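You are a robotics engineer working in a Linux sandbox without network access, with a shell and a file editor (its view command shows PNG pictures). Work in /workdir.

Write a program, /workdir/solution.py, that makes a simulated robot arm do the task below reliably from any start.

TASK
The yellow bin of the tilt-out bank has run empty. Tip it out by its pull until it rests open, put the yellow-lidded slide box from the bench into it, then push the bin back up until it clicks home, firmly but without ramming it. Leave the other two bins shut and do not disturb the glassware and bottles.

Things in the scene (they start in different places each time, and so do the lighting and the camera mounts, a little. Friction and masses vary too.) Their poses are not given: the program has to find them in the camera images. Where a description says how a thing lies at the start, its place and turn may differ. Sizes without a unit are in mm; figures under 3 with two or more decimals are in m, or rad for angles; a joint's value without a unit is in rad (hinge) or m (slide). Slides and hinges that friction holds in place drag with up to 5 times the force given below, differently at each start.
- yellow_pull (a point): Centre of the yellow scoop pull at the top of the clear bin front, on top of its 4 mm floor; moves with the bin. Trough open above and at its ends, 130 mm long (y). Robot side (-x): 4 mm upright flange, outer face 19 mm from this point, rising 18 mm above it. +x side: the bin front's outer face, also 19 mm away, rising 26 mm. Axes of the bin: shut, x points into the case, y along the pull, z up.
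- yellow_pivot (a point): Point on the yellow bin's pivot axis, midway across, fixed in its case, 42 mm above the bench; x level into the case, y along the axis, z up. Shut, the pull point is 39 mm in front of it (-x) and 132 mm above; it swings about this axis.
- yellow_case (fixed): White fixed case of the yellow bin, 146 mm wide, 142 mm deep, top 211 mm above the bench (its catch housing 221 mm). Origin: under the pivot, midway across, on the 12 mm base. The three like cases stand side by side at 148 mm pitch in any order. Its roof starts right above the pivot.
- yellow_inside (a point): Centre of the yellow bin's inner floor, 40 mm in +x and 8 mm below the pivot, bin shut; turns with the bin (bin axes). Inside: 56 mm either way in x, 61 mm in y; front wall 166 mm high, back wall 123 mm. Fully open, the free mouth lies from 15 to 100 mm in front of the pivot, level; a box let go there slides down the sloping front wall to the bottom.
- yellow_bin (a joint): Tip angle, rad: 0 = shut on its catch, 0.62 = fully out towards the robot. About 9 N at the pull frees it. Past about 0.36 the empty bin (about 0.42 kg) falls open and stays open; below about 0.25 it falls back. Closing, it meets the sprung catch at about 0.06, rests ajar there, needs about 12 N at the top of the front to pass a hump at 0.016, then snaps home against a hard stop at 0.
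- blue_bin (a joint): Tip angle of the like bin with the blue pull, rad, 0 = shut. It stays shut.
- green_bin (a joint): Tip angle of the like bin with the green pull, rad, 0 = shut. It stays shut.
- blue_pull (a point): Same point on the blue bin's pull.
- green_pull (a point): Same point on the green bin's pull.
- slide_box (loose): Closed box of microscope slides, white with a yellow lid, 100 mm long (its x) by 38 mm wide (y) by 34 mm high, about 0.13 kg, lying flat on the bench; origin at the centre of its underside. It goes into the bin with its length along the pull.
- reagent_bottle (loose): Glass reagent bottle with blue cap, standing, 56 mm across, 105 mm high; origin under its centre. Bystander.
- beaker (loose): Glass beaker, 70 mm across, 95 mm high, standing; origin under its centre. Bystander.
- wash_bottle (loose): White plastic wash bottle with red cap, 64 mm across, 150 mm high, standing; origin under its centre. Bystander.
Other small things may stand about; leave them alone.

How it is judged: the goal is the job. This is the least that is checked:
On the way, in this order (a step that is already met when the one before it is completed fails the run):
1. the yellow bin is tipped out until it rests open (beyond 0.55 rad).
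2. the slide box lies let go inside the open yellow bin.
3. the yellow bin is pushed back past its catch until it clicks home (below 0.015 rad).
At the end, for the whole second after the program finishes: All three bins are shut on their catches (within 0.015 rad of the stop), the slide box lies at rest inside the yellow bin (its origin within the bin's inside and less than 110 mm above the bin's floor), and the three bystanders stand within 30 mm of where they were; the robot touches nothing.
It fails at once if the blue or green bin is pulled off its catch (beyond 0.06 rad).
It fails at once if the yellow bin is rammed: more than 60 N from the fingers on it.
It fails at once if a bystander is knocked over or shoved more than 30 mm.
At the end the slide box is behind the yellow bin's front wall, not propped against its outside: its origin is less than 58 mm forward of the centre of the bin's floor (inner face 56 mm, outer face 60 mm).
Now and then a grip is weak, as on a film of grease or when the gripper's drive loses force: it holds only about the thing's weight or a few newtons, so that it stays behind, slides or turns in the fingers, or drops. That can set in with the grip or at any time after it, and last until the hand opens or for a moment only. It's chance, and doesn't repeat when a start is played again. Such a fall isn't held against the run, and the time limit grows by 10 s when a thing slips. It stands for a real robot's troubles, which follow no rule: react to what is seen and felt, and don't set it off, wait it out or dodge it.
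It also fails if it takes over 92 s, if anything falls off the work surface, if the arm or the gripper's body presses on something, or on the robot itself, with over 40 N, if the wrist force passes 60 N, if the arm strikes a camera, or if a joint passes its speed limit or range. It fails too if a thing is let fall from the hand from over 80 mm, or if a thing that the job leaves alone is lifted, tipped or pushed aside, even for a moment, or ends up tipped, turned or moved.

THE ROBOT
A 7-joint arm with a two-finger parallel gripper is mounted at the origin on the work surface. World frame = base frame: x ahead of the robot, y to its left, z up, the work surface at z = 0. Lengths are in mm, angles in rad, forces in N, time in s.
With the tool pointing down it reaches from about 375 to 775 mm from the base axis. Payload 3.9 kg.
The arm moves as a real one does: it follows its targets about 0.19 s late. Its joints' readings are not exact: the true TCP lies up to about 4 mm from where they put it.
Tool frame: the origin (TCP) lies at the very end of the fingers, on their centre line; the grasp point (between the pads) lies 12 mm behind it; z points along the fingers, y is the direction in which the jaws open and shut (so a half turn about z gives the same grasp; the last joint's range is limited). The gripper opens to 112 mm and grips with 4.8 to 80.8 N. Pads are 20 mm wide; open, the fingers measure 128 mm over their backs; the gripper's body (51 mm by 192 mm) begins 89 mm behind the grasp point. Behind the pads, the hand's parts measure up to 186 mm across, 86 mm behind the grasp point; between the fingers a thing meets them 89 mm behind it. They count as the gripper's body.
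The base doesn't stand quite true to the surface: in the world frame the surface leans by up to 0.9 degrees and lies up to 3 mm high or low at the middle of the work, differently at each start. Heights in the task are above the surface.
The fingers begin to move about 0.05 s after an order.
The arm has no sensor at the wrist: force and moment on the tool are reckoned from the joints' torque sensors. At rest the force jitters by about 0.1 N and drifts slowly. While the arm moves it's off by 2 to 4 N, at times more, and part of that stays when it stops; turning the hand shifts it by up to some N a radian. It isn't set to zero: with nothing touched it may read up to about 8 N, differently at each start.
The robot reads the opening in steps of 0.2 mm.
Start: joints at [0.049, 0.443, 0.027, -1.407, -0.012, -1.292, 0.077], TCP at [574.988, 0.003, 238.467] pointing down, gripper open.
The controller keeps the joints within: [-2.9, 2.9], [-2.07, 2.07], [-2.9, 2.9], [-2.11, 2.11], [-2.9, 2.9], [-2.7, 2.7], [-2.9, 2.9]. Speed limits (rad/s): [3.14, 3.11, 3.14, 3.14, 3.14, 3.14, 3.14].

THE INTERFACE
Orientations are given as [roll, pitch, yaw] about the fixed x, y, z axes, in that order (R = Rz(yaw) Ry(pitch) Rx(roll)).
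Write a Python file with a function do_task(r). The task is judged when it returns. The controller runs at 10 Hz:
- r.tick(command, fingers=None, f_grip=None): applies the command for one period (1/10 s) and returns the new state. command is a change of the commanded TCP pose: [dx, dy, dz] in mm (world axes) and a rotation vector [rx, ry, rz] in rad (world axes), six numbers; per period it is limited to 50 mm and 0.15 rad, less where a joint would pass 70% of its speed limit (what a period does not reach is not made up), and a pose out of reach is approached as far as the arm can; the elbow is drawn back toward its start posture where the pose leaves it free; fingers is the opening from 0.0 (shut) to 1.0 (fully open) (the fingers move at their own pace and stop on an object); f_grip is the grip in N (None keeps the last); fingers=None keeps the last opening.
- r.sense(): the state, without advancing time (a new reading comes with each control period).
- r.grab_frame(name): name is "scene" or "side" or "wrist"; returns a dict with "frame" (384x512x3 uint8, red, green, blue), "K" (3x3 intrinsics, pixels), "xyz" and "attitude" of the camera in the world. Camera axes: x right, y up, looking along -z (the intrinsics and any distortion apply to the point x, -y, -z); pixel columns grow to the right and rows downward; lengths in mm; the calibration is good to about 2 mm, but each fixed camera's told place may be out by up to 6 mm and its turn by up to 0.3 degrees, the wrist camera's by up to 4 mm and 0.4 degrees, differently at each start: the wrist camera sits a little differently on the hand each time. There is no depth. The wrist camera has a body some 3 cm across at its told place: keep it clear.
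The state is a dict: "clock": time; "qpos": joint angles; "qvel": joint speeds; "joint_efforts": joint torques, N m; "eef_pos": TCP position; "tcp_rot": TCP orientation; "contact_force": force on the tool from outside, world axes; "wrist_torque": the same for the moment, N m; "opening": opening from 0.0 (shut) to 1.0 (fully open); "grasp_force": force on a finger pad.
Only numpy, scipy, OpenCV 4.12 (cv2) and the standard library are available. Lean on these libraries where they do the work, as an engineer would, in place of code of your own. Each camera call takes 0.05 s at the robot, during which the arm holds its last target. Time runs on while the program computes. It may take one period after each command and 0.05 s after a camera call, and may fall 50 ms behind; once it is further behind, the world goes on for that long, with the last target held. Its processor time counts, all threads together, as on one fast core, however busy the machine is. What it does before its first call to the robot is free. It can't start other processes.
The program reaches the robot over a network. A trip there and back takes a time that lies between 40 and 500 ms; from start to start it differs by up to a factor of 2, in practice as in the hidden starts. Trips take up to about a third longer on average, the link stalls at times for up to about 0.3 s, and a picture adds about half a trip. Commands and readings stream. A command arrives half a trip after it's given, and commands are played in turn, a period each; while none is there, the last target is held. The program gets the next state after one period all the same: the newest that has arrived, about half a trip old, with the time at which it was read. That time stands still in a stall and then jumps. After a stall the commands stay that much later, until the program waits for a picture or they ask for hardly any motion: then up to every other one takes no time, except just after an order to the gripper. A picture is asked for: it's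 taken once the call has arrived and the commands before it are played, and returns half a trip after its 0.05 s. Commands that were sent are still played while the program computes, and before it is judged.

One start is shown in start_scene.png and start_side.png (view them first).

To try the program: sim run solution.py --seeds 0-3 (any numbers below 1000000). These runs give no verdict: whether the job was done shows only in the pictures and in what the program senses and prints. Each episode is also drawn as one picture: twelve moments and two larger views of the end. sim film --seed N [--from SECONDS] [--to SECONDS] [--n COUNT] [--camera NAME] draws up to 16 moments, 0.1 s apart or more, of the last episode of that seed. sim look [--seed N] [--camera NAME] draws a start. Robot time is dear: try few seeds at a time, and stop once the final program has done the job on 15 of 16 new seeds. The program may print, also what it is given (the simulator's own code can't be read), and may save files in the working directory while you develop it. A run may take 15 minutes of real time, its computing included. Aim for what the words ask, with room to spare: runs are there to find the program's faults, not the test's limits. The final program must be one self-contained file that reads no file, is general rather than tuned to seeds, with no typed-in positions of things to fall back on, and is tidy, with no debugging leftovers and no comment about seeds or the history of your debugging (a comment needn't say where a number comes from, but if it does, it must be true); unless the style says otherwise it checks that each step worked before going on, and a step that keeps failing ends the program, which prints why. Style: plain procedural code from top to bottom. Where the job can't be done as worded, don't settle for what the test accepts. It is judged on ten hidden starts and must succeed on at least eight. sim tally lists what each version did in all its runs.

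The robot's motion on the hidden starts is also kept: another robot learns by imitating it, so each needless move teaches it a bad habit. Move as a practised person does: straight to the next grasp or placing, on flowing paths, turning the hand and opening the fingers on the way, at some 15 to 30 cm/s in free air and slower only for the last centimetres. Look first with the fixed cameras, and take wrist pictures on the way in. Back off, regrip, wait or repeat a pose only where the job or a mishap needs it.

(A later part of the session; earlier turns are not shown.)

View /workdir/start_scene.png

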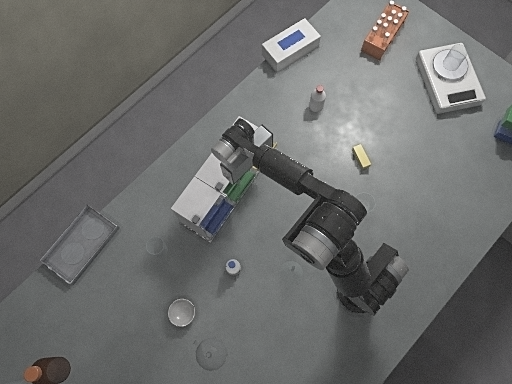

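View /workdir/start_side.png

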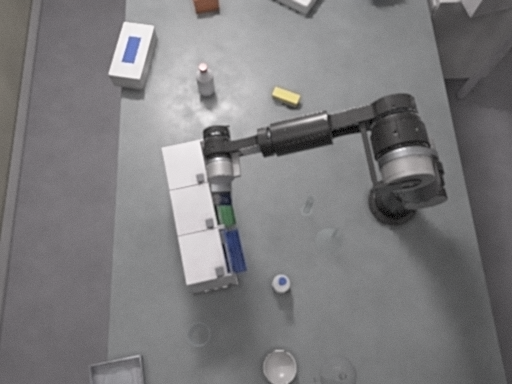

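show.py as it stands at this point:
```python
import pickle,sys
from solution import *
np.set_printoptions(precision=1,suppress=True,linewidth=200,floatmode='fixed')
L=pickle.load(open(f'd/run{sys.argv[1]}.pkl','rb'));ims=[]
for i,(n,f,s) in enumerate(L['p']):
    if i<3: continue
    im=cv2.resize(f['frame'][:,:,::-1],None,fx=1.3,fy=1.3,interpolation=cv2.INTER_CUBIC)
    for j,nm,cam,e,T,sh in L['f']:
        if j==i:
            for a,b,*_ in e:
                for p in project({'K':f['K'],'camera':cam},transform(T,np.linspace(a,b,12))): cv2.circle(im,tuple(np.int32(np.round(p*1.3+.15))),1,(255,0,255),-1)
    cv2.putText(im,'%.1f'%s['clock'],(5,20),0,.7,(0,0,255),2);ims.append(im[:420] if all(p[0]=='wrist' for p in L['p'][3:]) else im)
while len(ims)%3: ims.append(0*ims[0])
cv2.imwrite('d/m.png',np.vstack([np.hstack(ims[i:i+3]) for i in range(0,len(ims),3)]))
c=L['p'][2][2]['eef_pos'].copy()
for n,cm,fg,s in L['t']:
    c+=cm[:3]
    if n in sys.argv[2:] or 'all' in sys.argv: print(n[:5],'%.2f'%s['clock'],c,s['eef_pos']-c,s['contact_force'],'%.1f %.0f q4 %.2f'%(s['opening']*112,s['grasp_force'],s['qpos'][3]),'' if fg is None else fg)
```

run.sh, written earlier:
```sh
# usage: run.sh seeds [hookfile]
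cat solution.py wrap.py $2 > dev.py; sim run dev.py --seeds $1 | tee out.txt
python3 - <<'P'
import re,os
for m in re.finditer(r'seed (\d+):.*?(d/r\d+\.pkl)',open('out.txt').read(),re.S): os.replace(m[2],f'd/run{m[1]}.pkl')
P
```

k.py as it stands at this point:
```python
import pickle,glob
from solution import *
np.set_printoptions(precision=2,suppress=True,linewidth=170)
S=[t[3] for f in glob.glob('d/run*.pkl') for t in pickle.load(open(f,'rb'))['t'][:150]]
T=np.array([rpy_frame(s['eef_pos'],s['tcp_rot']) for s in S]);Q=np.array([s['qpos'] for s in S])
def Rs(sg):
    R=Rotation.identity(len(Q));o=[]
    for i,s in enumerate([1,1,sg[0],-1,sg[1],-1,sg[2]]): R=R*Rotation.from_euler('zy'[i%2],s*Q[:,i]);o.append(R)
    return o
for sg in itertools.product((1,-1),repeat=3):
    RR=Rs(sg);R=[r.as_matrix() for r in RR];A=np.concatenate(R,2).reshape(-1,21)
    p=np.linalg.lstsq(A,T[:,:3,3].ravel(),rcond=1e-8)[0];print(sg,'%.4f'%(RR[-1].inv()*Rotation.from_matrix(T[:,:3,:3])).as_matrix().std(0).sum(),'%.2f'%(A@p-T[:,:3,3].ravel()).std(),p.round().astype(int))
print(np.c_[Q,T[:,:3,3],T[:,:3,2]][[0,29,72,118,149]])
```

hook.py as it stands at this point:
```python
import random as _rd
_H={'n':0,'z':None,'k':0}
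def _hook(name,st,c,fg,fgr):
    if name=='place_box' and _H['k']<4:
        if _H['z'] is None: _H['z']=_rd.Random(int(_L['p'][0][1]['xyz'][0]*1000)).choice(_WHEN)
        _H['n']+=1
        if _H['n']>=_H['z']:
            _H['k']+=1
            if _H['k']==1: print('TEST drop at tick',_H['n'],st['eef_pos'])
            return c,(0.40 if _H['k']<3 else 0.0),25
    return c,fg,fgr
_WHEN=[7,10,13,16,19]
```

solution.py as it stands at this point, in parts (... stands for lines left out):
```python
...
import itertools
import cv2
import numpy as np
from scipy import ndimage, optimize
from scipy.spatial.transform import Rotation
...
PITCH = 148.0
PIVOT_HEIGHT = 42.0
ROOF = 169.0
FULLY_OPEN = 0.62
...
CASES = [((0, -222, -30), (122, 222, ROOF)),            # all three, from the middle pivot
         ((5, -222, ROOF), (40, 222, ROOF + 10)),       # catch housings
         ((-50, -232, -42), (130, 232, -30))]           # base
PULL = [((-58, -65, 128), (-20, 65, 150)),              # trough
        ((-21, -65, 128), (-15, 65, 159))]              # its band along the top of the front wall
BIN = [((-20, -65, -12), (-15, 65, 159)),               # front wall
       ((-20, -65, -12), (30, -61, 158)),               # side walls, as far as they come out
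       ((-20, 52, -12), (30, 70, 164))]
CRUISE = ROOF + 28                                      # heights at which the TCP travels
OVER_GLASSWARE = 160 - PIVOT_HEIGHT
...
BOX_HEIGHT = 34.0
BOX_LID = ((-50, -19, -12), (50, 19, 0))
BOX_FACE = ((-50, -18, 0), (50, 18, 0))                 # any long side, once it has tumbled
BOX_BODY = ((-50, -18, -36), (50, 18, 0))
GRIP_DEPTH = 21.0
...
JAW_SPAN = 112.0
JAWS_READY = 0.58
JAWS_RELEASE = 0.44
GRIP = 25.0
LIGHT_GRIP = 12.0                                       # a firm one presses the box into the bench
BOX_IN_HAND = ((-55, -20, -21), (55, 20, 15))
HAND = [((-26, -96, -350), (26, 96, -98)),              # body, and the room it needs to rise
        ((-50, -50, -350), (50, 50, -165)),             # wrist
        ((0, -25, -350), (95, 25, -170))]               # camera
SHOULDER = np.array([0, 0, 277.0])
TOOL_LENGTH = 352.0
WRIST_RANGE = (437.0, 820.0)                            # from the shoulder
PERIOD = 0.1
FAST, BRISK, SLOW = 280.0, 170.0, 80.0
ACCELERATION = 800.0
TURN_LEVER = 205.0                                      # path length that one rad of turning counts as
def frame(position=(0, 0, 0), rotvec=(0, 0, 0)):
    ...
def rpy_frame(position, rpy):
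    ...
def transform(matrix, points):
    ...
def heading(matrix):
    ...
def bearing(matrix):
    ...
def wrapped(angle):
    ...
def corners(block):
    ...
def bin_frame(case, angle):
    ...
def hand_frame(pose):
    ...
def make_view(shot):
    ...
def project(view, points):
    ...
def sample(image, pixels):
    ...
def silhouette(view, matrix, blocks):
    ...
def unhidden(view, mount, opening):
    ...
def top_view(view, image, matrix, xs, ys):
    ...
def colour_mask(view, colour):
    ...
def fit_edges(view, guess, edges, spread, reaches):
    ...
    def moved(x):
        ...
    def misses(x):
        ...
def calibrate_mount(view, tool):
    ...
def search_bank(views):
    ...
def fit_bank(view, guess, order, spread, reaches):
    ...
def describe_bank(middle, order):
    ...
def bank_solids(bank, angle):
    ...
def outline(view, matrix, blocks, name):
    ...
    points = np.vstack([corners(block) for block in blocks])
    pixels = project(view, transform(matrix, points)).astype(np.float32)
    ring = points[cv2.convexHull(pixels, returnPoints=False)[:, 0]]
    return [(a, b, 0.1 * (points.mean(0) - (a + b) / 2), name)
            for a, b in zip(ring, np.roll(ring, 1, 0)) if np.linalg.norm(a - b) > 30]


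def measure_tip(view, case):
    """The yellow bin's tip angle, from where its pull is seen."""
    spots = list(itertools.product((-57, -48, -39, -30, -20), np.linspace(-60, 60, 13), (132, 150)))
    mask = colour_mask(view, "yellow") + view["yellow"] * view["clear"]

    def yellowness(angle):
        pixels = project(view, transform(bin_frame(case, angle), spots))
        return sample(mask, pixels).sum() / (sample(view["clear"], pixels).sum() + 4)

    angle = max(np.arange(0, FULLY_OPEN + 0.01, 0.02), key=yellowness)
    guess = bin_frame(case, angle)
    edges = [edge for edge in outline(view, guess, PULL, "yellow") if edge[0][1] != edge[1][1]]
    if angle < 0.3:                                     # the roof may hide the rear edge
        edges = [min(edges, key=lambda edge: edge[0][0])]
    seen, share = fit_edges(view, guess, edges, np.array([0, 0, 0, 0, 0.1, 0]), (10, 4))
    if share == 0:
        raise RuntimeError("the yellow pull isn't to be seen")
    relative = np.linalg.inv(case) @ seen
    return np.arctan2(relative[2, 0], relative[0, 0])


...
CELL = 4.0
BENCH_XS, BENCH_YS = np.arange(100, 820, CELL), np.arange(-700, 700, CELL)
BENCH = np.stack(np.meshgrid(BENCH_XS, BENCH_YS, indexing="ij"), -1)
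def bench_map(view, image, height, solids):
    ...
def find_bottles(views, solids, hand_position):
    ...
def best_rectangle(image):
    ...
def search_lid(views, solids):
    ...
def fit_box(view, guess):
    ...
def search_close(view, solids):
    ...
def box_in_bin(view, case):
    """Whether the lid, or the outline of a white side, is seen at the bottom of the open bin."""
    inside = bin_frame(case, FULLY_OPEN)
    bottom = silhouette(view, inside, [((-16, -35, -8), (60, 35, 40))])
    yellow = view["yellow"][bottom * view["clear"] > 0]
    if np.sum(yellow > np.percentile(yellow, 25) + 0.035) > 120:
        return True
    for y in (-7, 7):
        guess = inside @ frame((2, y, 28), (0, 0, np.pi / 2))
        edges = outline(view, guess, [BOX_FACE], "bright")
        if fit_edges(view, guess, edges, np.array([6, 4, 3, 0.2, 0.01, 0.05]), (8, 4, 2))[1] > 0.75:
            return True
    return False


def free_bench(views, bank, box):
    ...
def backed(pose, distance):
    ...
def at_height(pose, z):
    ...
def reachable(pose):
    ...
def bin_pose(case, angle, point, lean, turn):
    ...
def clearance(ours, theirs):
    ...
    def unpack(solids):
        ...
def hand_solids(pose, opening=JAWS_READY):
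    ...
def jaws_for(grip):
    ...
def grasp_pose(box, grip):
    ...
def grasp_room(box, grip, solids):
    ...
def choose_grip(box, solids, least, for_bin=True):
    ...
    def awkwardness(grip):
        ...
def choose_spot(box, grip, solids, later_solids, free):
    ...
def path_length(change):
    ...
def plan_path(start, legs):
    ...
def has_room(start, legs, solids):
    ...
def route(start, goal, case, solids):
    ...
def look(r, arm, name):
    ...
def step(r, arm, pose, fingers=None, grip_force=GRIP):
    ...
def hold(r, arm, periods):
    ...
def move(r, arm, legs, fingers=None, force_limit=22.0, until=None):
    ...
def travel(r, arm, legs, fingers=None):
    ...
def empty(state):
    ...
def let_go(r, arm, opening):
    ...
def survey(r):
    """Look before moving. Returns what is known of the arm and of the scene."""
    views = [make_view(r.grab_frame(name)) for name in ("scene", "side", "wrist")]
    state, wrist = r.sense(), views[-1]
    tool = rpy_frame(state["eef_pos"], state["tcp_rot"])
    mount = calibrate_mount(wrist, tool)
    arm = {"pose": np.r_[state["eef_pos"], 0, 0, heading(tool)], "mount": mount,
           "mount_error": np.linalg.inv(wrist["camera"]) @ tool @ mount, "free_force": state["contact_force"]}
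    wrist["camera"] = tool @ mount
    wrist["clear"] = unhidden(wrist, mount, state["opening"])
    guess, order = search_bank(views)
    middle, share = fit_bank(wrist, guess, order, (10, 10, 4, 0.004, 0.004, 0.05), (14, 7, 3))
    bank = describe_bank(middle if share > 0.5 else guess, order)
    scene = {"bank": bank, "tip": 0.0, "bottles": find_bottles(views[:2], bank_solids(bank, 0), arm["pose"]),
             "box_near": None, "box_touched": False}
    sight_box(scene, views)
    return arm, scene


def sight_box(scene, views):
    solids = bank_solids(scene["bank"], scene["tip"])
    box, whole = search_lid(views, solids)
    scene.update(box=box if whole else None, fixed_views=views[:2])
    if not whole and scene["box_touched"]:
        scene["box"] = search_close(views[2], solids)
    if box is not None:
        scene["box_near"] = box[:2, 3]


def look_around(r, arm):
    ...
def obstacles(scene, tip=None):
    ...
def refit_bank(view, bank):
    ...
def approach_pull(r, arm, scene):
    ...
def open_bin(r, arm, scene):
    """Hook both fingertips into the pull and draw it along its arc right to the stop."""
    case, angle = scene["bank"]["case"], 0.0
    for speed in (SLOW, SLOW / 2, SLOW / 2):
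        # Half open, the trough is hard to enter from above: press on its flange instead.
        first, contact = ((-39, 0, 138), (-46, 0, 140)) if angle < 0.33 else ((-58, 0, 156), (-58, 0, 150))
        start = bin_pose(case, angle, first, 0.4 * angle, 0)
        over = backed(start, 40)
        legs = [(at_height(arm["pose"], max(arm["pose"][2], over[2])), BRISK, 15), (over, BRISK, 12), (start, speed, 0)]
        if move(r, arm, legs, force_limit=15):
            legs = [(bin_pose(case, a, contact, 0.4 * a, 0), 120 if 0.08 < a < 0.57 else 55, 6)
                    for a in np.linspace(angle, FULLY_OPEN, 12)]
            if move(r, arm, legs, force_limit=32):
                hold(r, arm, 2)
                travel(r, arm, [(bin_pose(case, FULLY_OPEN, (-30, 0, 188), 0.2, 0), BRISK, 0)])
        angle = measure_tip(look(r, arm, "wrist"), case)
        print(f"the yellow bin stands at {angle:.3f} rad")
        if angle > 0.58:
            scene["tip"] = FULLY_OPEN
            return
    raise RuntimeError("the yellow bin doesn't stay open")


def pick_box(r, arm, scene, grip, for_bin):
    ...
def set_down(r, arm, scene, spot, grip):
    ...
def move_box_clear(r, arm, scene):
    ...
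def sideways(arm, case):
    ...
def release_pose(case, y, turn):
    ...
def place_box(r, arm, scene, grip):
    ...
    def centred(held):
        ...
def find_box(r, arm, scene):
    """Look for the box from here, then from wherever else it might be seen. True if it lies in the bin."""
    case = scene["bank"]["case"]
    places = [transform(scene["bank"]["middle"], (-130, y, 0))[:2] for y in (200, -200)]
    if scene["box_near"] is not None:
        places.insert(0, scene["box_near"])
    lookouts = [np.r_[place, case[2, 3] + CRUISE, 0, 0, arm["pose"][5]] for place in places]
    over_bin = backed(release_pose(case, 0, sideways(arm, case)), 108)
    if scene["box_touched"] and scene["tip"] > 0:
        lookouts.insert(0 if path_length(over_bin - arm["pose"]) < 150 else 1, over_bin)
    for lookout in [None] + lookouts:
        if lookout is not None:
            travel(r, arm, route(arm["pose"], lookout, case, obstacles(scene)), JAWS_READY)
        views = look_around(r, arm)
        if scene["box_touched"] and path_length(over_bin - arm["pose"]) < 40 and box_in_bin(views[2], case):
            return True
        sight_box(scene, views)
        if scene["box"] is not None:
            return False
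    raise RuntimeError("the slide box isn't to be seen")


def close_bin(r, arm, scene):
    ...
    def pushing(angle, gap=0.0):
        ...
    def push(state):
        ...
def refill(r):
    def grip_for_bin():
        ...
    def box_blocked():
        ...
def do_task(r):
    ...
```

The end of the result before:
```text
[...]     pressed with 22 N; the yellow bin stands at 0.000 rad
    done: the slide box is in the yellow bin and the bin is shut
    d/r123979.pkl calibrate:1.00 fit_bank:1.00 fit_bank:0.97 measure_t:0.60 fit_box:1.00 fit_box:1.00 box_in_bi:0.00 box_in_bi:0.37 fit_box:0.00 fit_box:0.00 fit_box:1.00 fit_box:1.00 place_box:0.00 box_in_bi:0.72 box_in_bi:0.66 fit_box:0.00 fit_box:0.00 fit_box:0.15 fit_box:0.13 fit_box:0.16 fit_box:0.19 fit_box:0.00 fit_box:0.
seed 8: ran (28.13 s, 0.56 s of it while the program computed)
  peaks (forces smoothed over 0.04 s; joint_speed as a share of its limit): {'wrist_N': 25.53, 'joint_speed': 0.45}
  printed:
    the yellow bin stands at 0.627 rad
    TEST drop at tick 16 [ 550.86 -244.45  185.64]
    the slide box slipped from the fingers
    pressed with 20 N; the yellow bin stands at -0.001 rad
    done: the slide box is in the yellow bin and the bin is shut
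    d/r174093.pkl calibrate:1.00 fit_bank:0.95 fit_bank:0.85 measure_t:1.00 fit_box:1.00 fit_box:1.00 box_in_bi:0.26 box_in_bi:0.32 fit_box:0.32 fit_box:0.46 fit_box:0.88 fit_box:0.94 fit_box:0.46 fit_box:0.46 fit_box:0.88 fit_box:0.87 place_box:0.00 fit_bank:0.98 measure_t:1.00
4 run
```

```bash
cd /workdir; cat > t8.py <<'E'
import pickle,glob,sys,solution as S
from solution import *
log=[];of=S.fit_edges
def fe(v,g,e,*a):
    o=of(v,g,e,*a);log.append((e,o));return o
S.fit_edges=fe;ims=[]
for f in sorted(glob.glob(sys.argv[1])):
    L=pickle.load(open(f,'rb'));mt=[x for x in L['f'] if x[1]=='measure_tip']
    if not mt: continue
    case=frame(mt[0][4][:3,3],(0,0,heading(mt[0][4])));err=np.linalg.inv(make_view(L['p'][mt[0][0]][1])['camera'])@mt[0][2];mount=np.linalg.inv(L['f'][0][4])@L['f'][0][2]
    for n,p,st in L['p']:
        q=transform(np.linalg.inv(case),st['eef_pos'])
        if n!='wrist' or abs(q[1])>25 or abs(abs(wrapped(st['tcp_rot'][2]-heading(case)))-1.57)>.2 or st['opening']<.4 or q[0]<-90: continue
        v=make_view(p);v['camera']=v['camera']@err;v['clear']=unhidden(v,mount,st['opening']);log.clear();res=box_in_bin(v,case)
        im=cv2.resize(p['frame'][:,:,::-1],None,fx=2,fy=2,interpolation=cv2.INTER_CUBIC)
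        if log:
            e,(T,sh)=max(log,key=lambda l:l[1][1])
            for a,b,*_ in e:
                for x in project(v,transform(T,np.linspace(a,b,7))): cv2.circle(im,tuple(np.int32(np.round(x*2+.5))),1,(255,0,255),-1)
        im=im[240:560,360:660].copy();cv2.putText(im,f[5:-4]+' %s '%res+' '.join('%.2f'%l[1][1] for l in log),(2,15),0,.5,(0,0,255),1);ims.append(im)
while len(ims)%6: ims.append(0*ims[0])
cv2.imwrite('d/m.png',np.vstack([np.hstack(ims[i:i+6]) for i in range(0,len(ims),6)]))
E
python3 show.py 8; cp d/m.png d/a.png; python3 t8.py 'd/run*.pkl'
```

View /workdir/d/m.png

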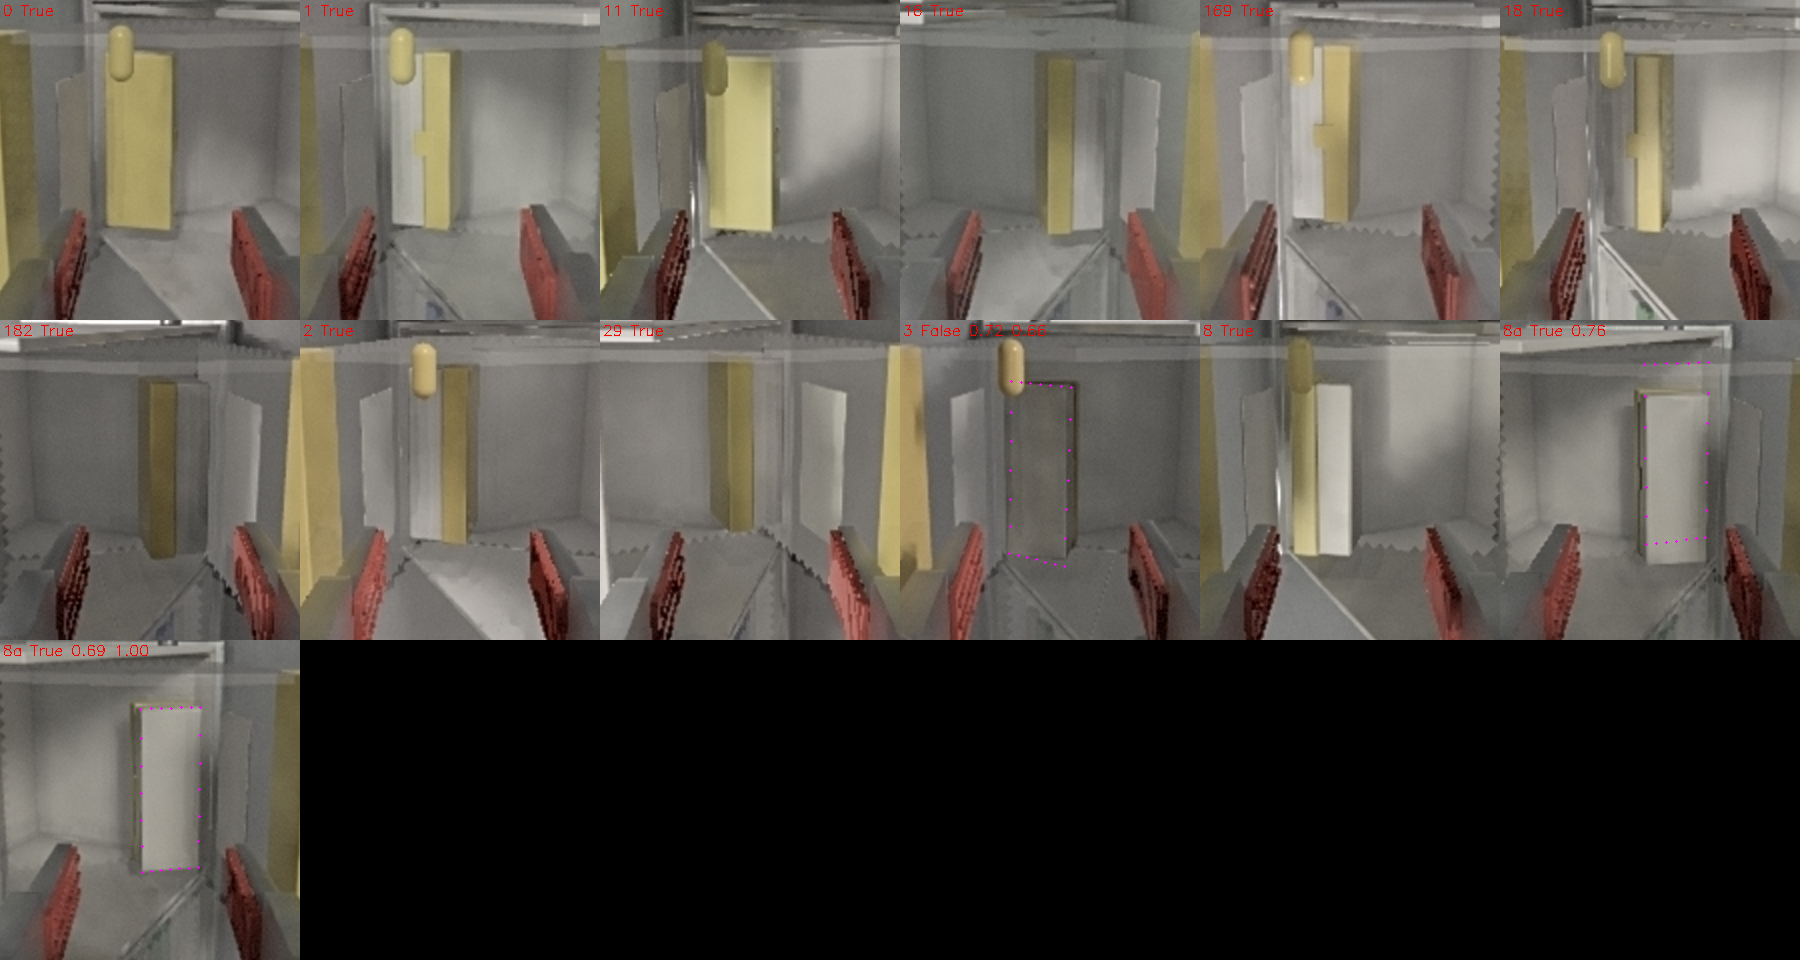

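```bash
cd /workdir; python3 - <<'E'
s=open('solution.py').read()
def rep(a,b):
    global s
    assert s.count(a)==1,a
    s=s.replace(a,b)
rep('(8, 4, 2))[1] > 0.75','(8, 4, 2))[1] > 0.62')
rep('''        if scene["box_touched"] and path_length(over_bin - arm["pose"]) < 40 and box_in_bin(views[2], case):
            return True
        sight_box(scene, views)
        if scene["box"] is not None:
            return False
''','''        sight_box(scene, views)
        if scene["box"] is not None:
            return False
        if scene["box_touched"] and path_length(over_bin - arm["pose"]) < 40 and box_in_bin(views[2], case):
            return True
''')
open('solution.py','w').write(s)
E
cat > hook2.py <<'E'
_H={'k':0}
def _hook(name,st,c,fg,fgr):
    if name=='place_box' and _H['k']<3:
        d={132182:130,146351:95,123979:65,156151:35}.get(int(_L['p'][0][1]['xyz'][0]*1000),80)
        T=[x for x in _L['f'] if x[1]=='measure_tip'][0][4];q=transform(np.linalg.inv(frame(T[:3,3],(0,0,heading(T)))),_L['p'][2][2]['eef_pos']+sum(t[1][:3] for t in _L['t'])+c[:3])
        if _H['k'] or np.hypot(q[0]+55,q[1])<d:
            _H['k']+=1
            if _H['k']==1: print('TEST drop at',q);return c,fg,fgr
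            return c,(0.40 if _H['k']<3 else 0.0),25
    return c,fg,fgr
E
bash run.sh 0-3 hook2.py | grep -v drawn | cut -c1-200; python3 - <<'E'
import re,cv2,numpy as np
a=[cv2.imread(p)[675:] for p in re.findall(r'picture: (\S+)',open('/workdir/out.txt').read())]
cv2.imwrite('/workdir/d/m.png',cv2.resize(np.vstack([np.hstack(a[:2]),np.hstack(a[2:])]),None,fx=.8,fy=.8))
E
```

View /workdir/d/m.png

```text
seed 0: ran (17.17 s, 0.97 s of it while the program computed)
  peaks (forces smoothed over 0.04 s; joint_speed as a share of its limit): {'wrist_N': 27.26, 'joint_speed': 0.51}
  printed:
    the yellow bin stands at 0.630 rad
    TEST drop at [-118.47   97.82  163.75]
    the slide box slipped from the fingers
    the slide box has to be moved clear first
    pressed with 22 N; the yellow bin stands at 0.001 rad
    stopped: the hand can't get at the slide box
    d/r132182.pkl calibrate:1.00 fit_bank:1.00 fit_bank:0.99 measure_t:1.00 fit_box:1.00 fit_box:1.00 fit_bank:0.98 measure_t:0.93
seed 1: ran (16.82 s, 0.29 s of it while the program computed)
  peaks (forces smoothed over 0.04 s; joint_speed as a share of its limit): {'wrist_N': 25.47, 'joint_speed': 0.47}
  printed:
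    the yellow bin stands at 0.630 rad
    TEST drop at [-66.12 -15.48 177.97]
    pressed with 19 N; the yellow bin stands at -0.001 rad
    done: the slide box is in the yellow bin and the bin is shut
    d/r156151.pkl calibrate:1.00 fit_bank:1.00 fit_bank:0.97 measure_t:1.00 fit_box:1.00 fit_box:1.00 place_box:0.44 fit_bank:0.96 measure_t:1.00
seed 2: ran (18.1 s, 1.18 s of it while the program computed)
  peaks (forces smoothed over 0.04 s; joint_speed as a share of its limit): {'wrist_N': 29.21, 'joint_speed': 0.35}
  printed:
    the yellow bin stands at 0.630 rad
    TEST drop at [-103.54   70.93  169.65]
    the slide box slipped from the fingers
    the slide box has to be moved clear first
    pressed with 22 N; the yellow bin stands at 0.001 rad
    stopped: the hand can't get at the slide box
    d/r146351.pkl calibrate:1.00 fit_bank:0.96 fit_bank:1.00 measure_t:0.98 fit_box:1.00 fit_box:1.00 fit_box:0.00 fit_box:0.00 fit_box:0.81 fit_box:0.79 fit_bank:0.99 measure_t:0.93
seed 3: ran (19.44 s, 0.31 s of it while the program computed)
  peaks (forces smoothed over 0.04 s; joint_speed as a share of its limit): {'wrist_N': 28.15, 'joint_speed': 0.38}
  printed:
    the yellow bin stands at 0.615 rad
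    TEST drop at [-73.84 -60.   171.39]
    pressed with 14 N; the yellow bin stands at -0.000 rad
    done: the slide box is in the yellow bin and the bin is shut
    d/r123979.pkl calibrate:1.00 fit_bank:1.00 fit_bank:0.97 measure_t:0.60 fit_box:1.00 fit_box:1.00 place_box:0.61 fit_bank:1.00 measure_t:1.00
4 run
```

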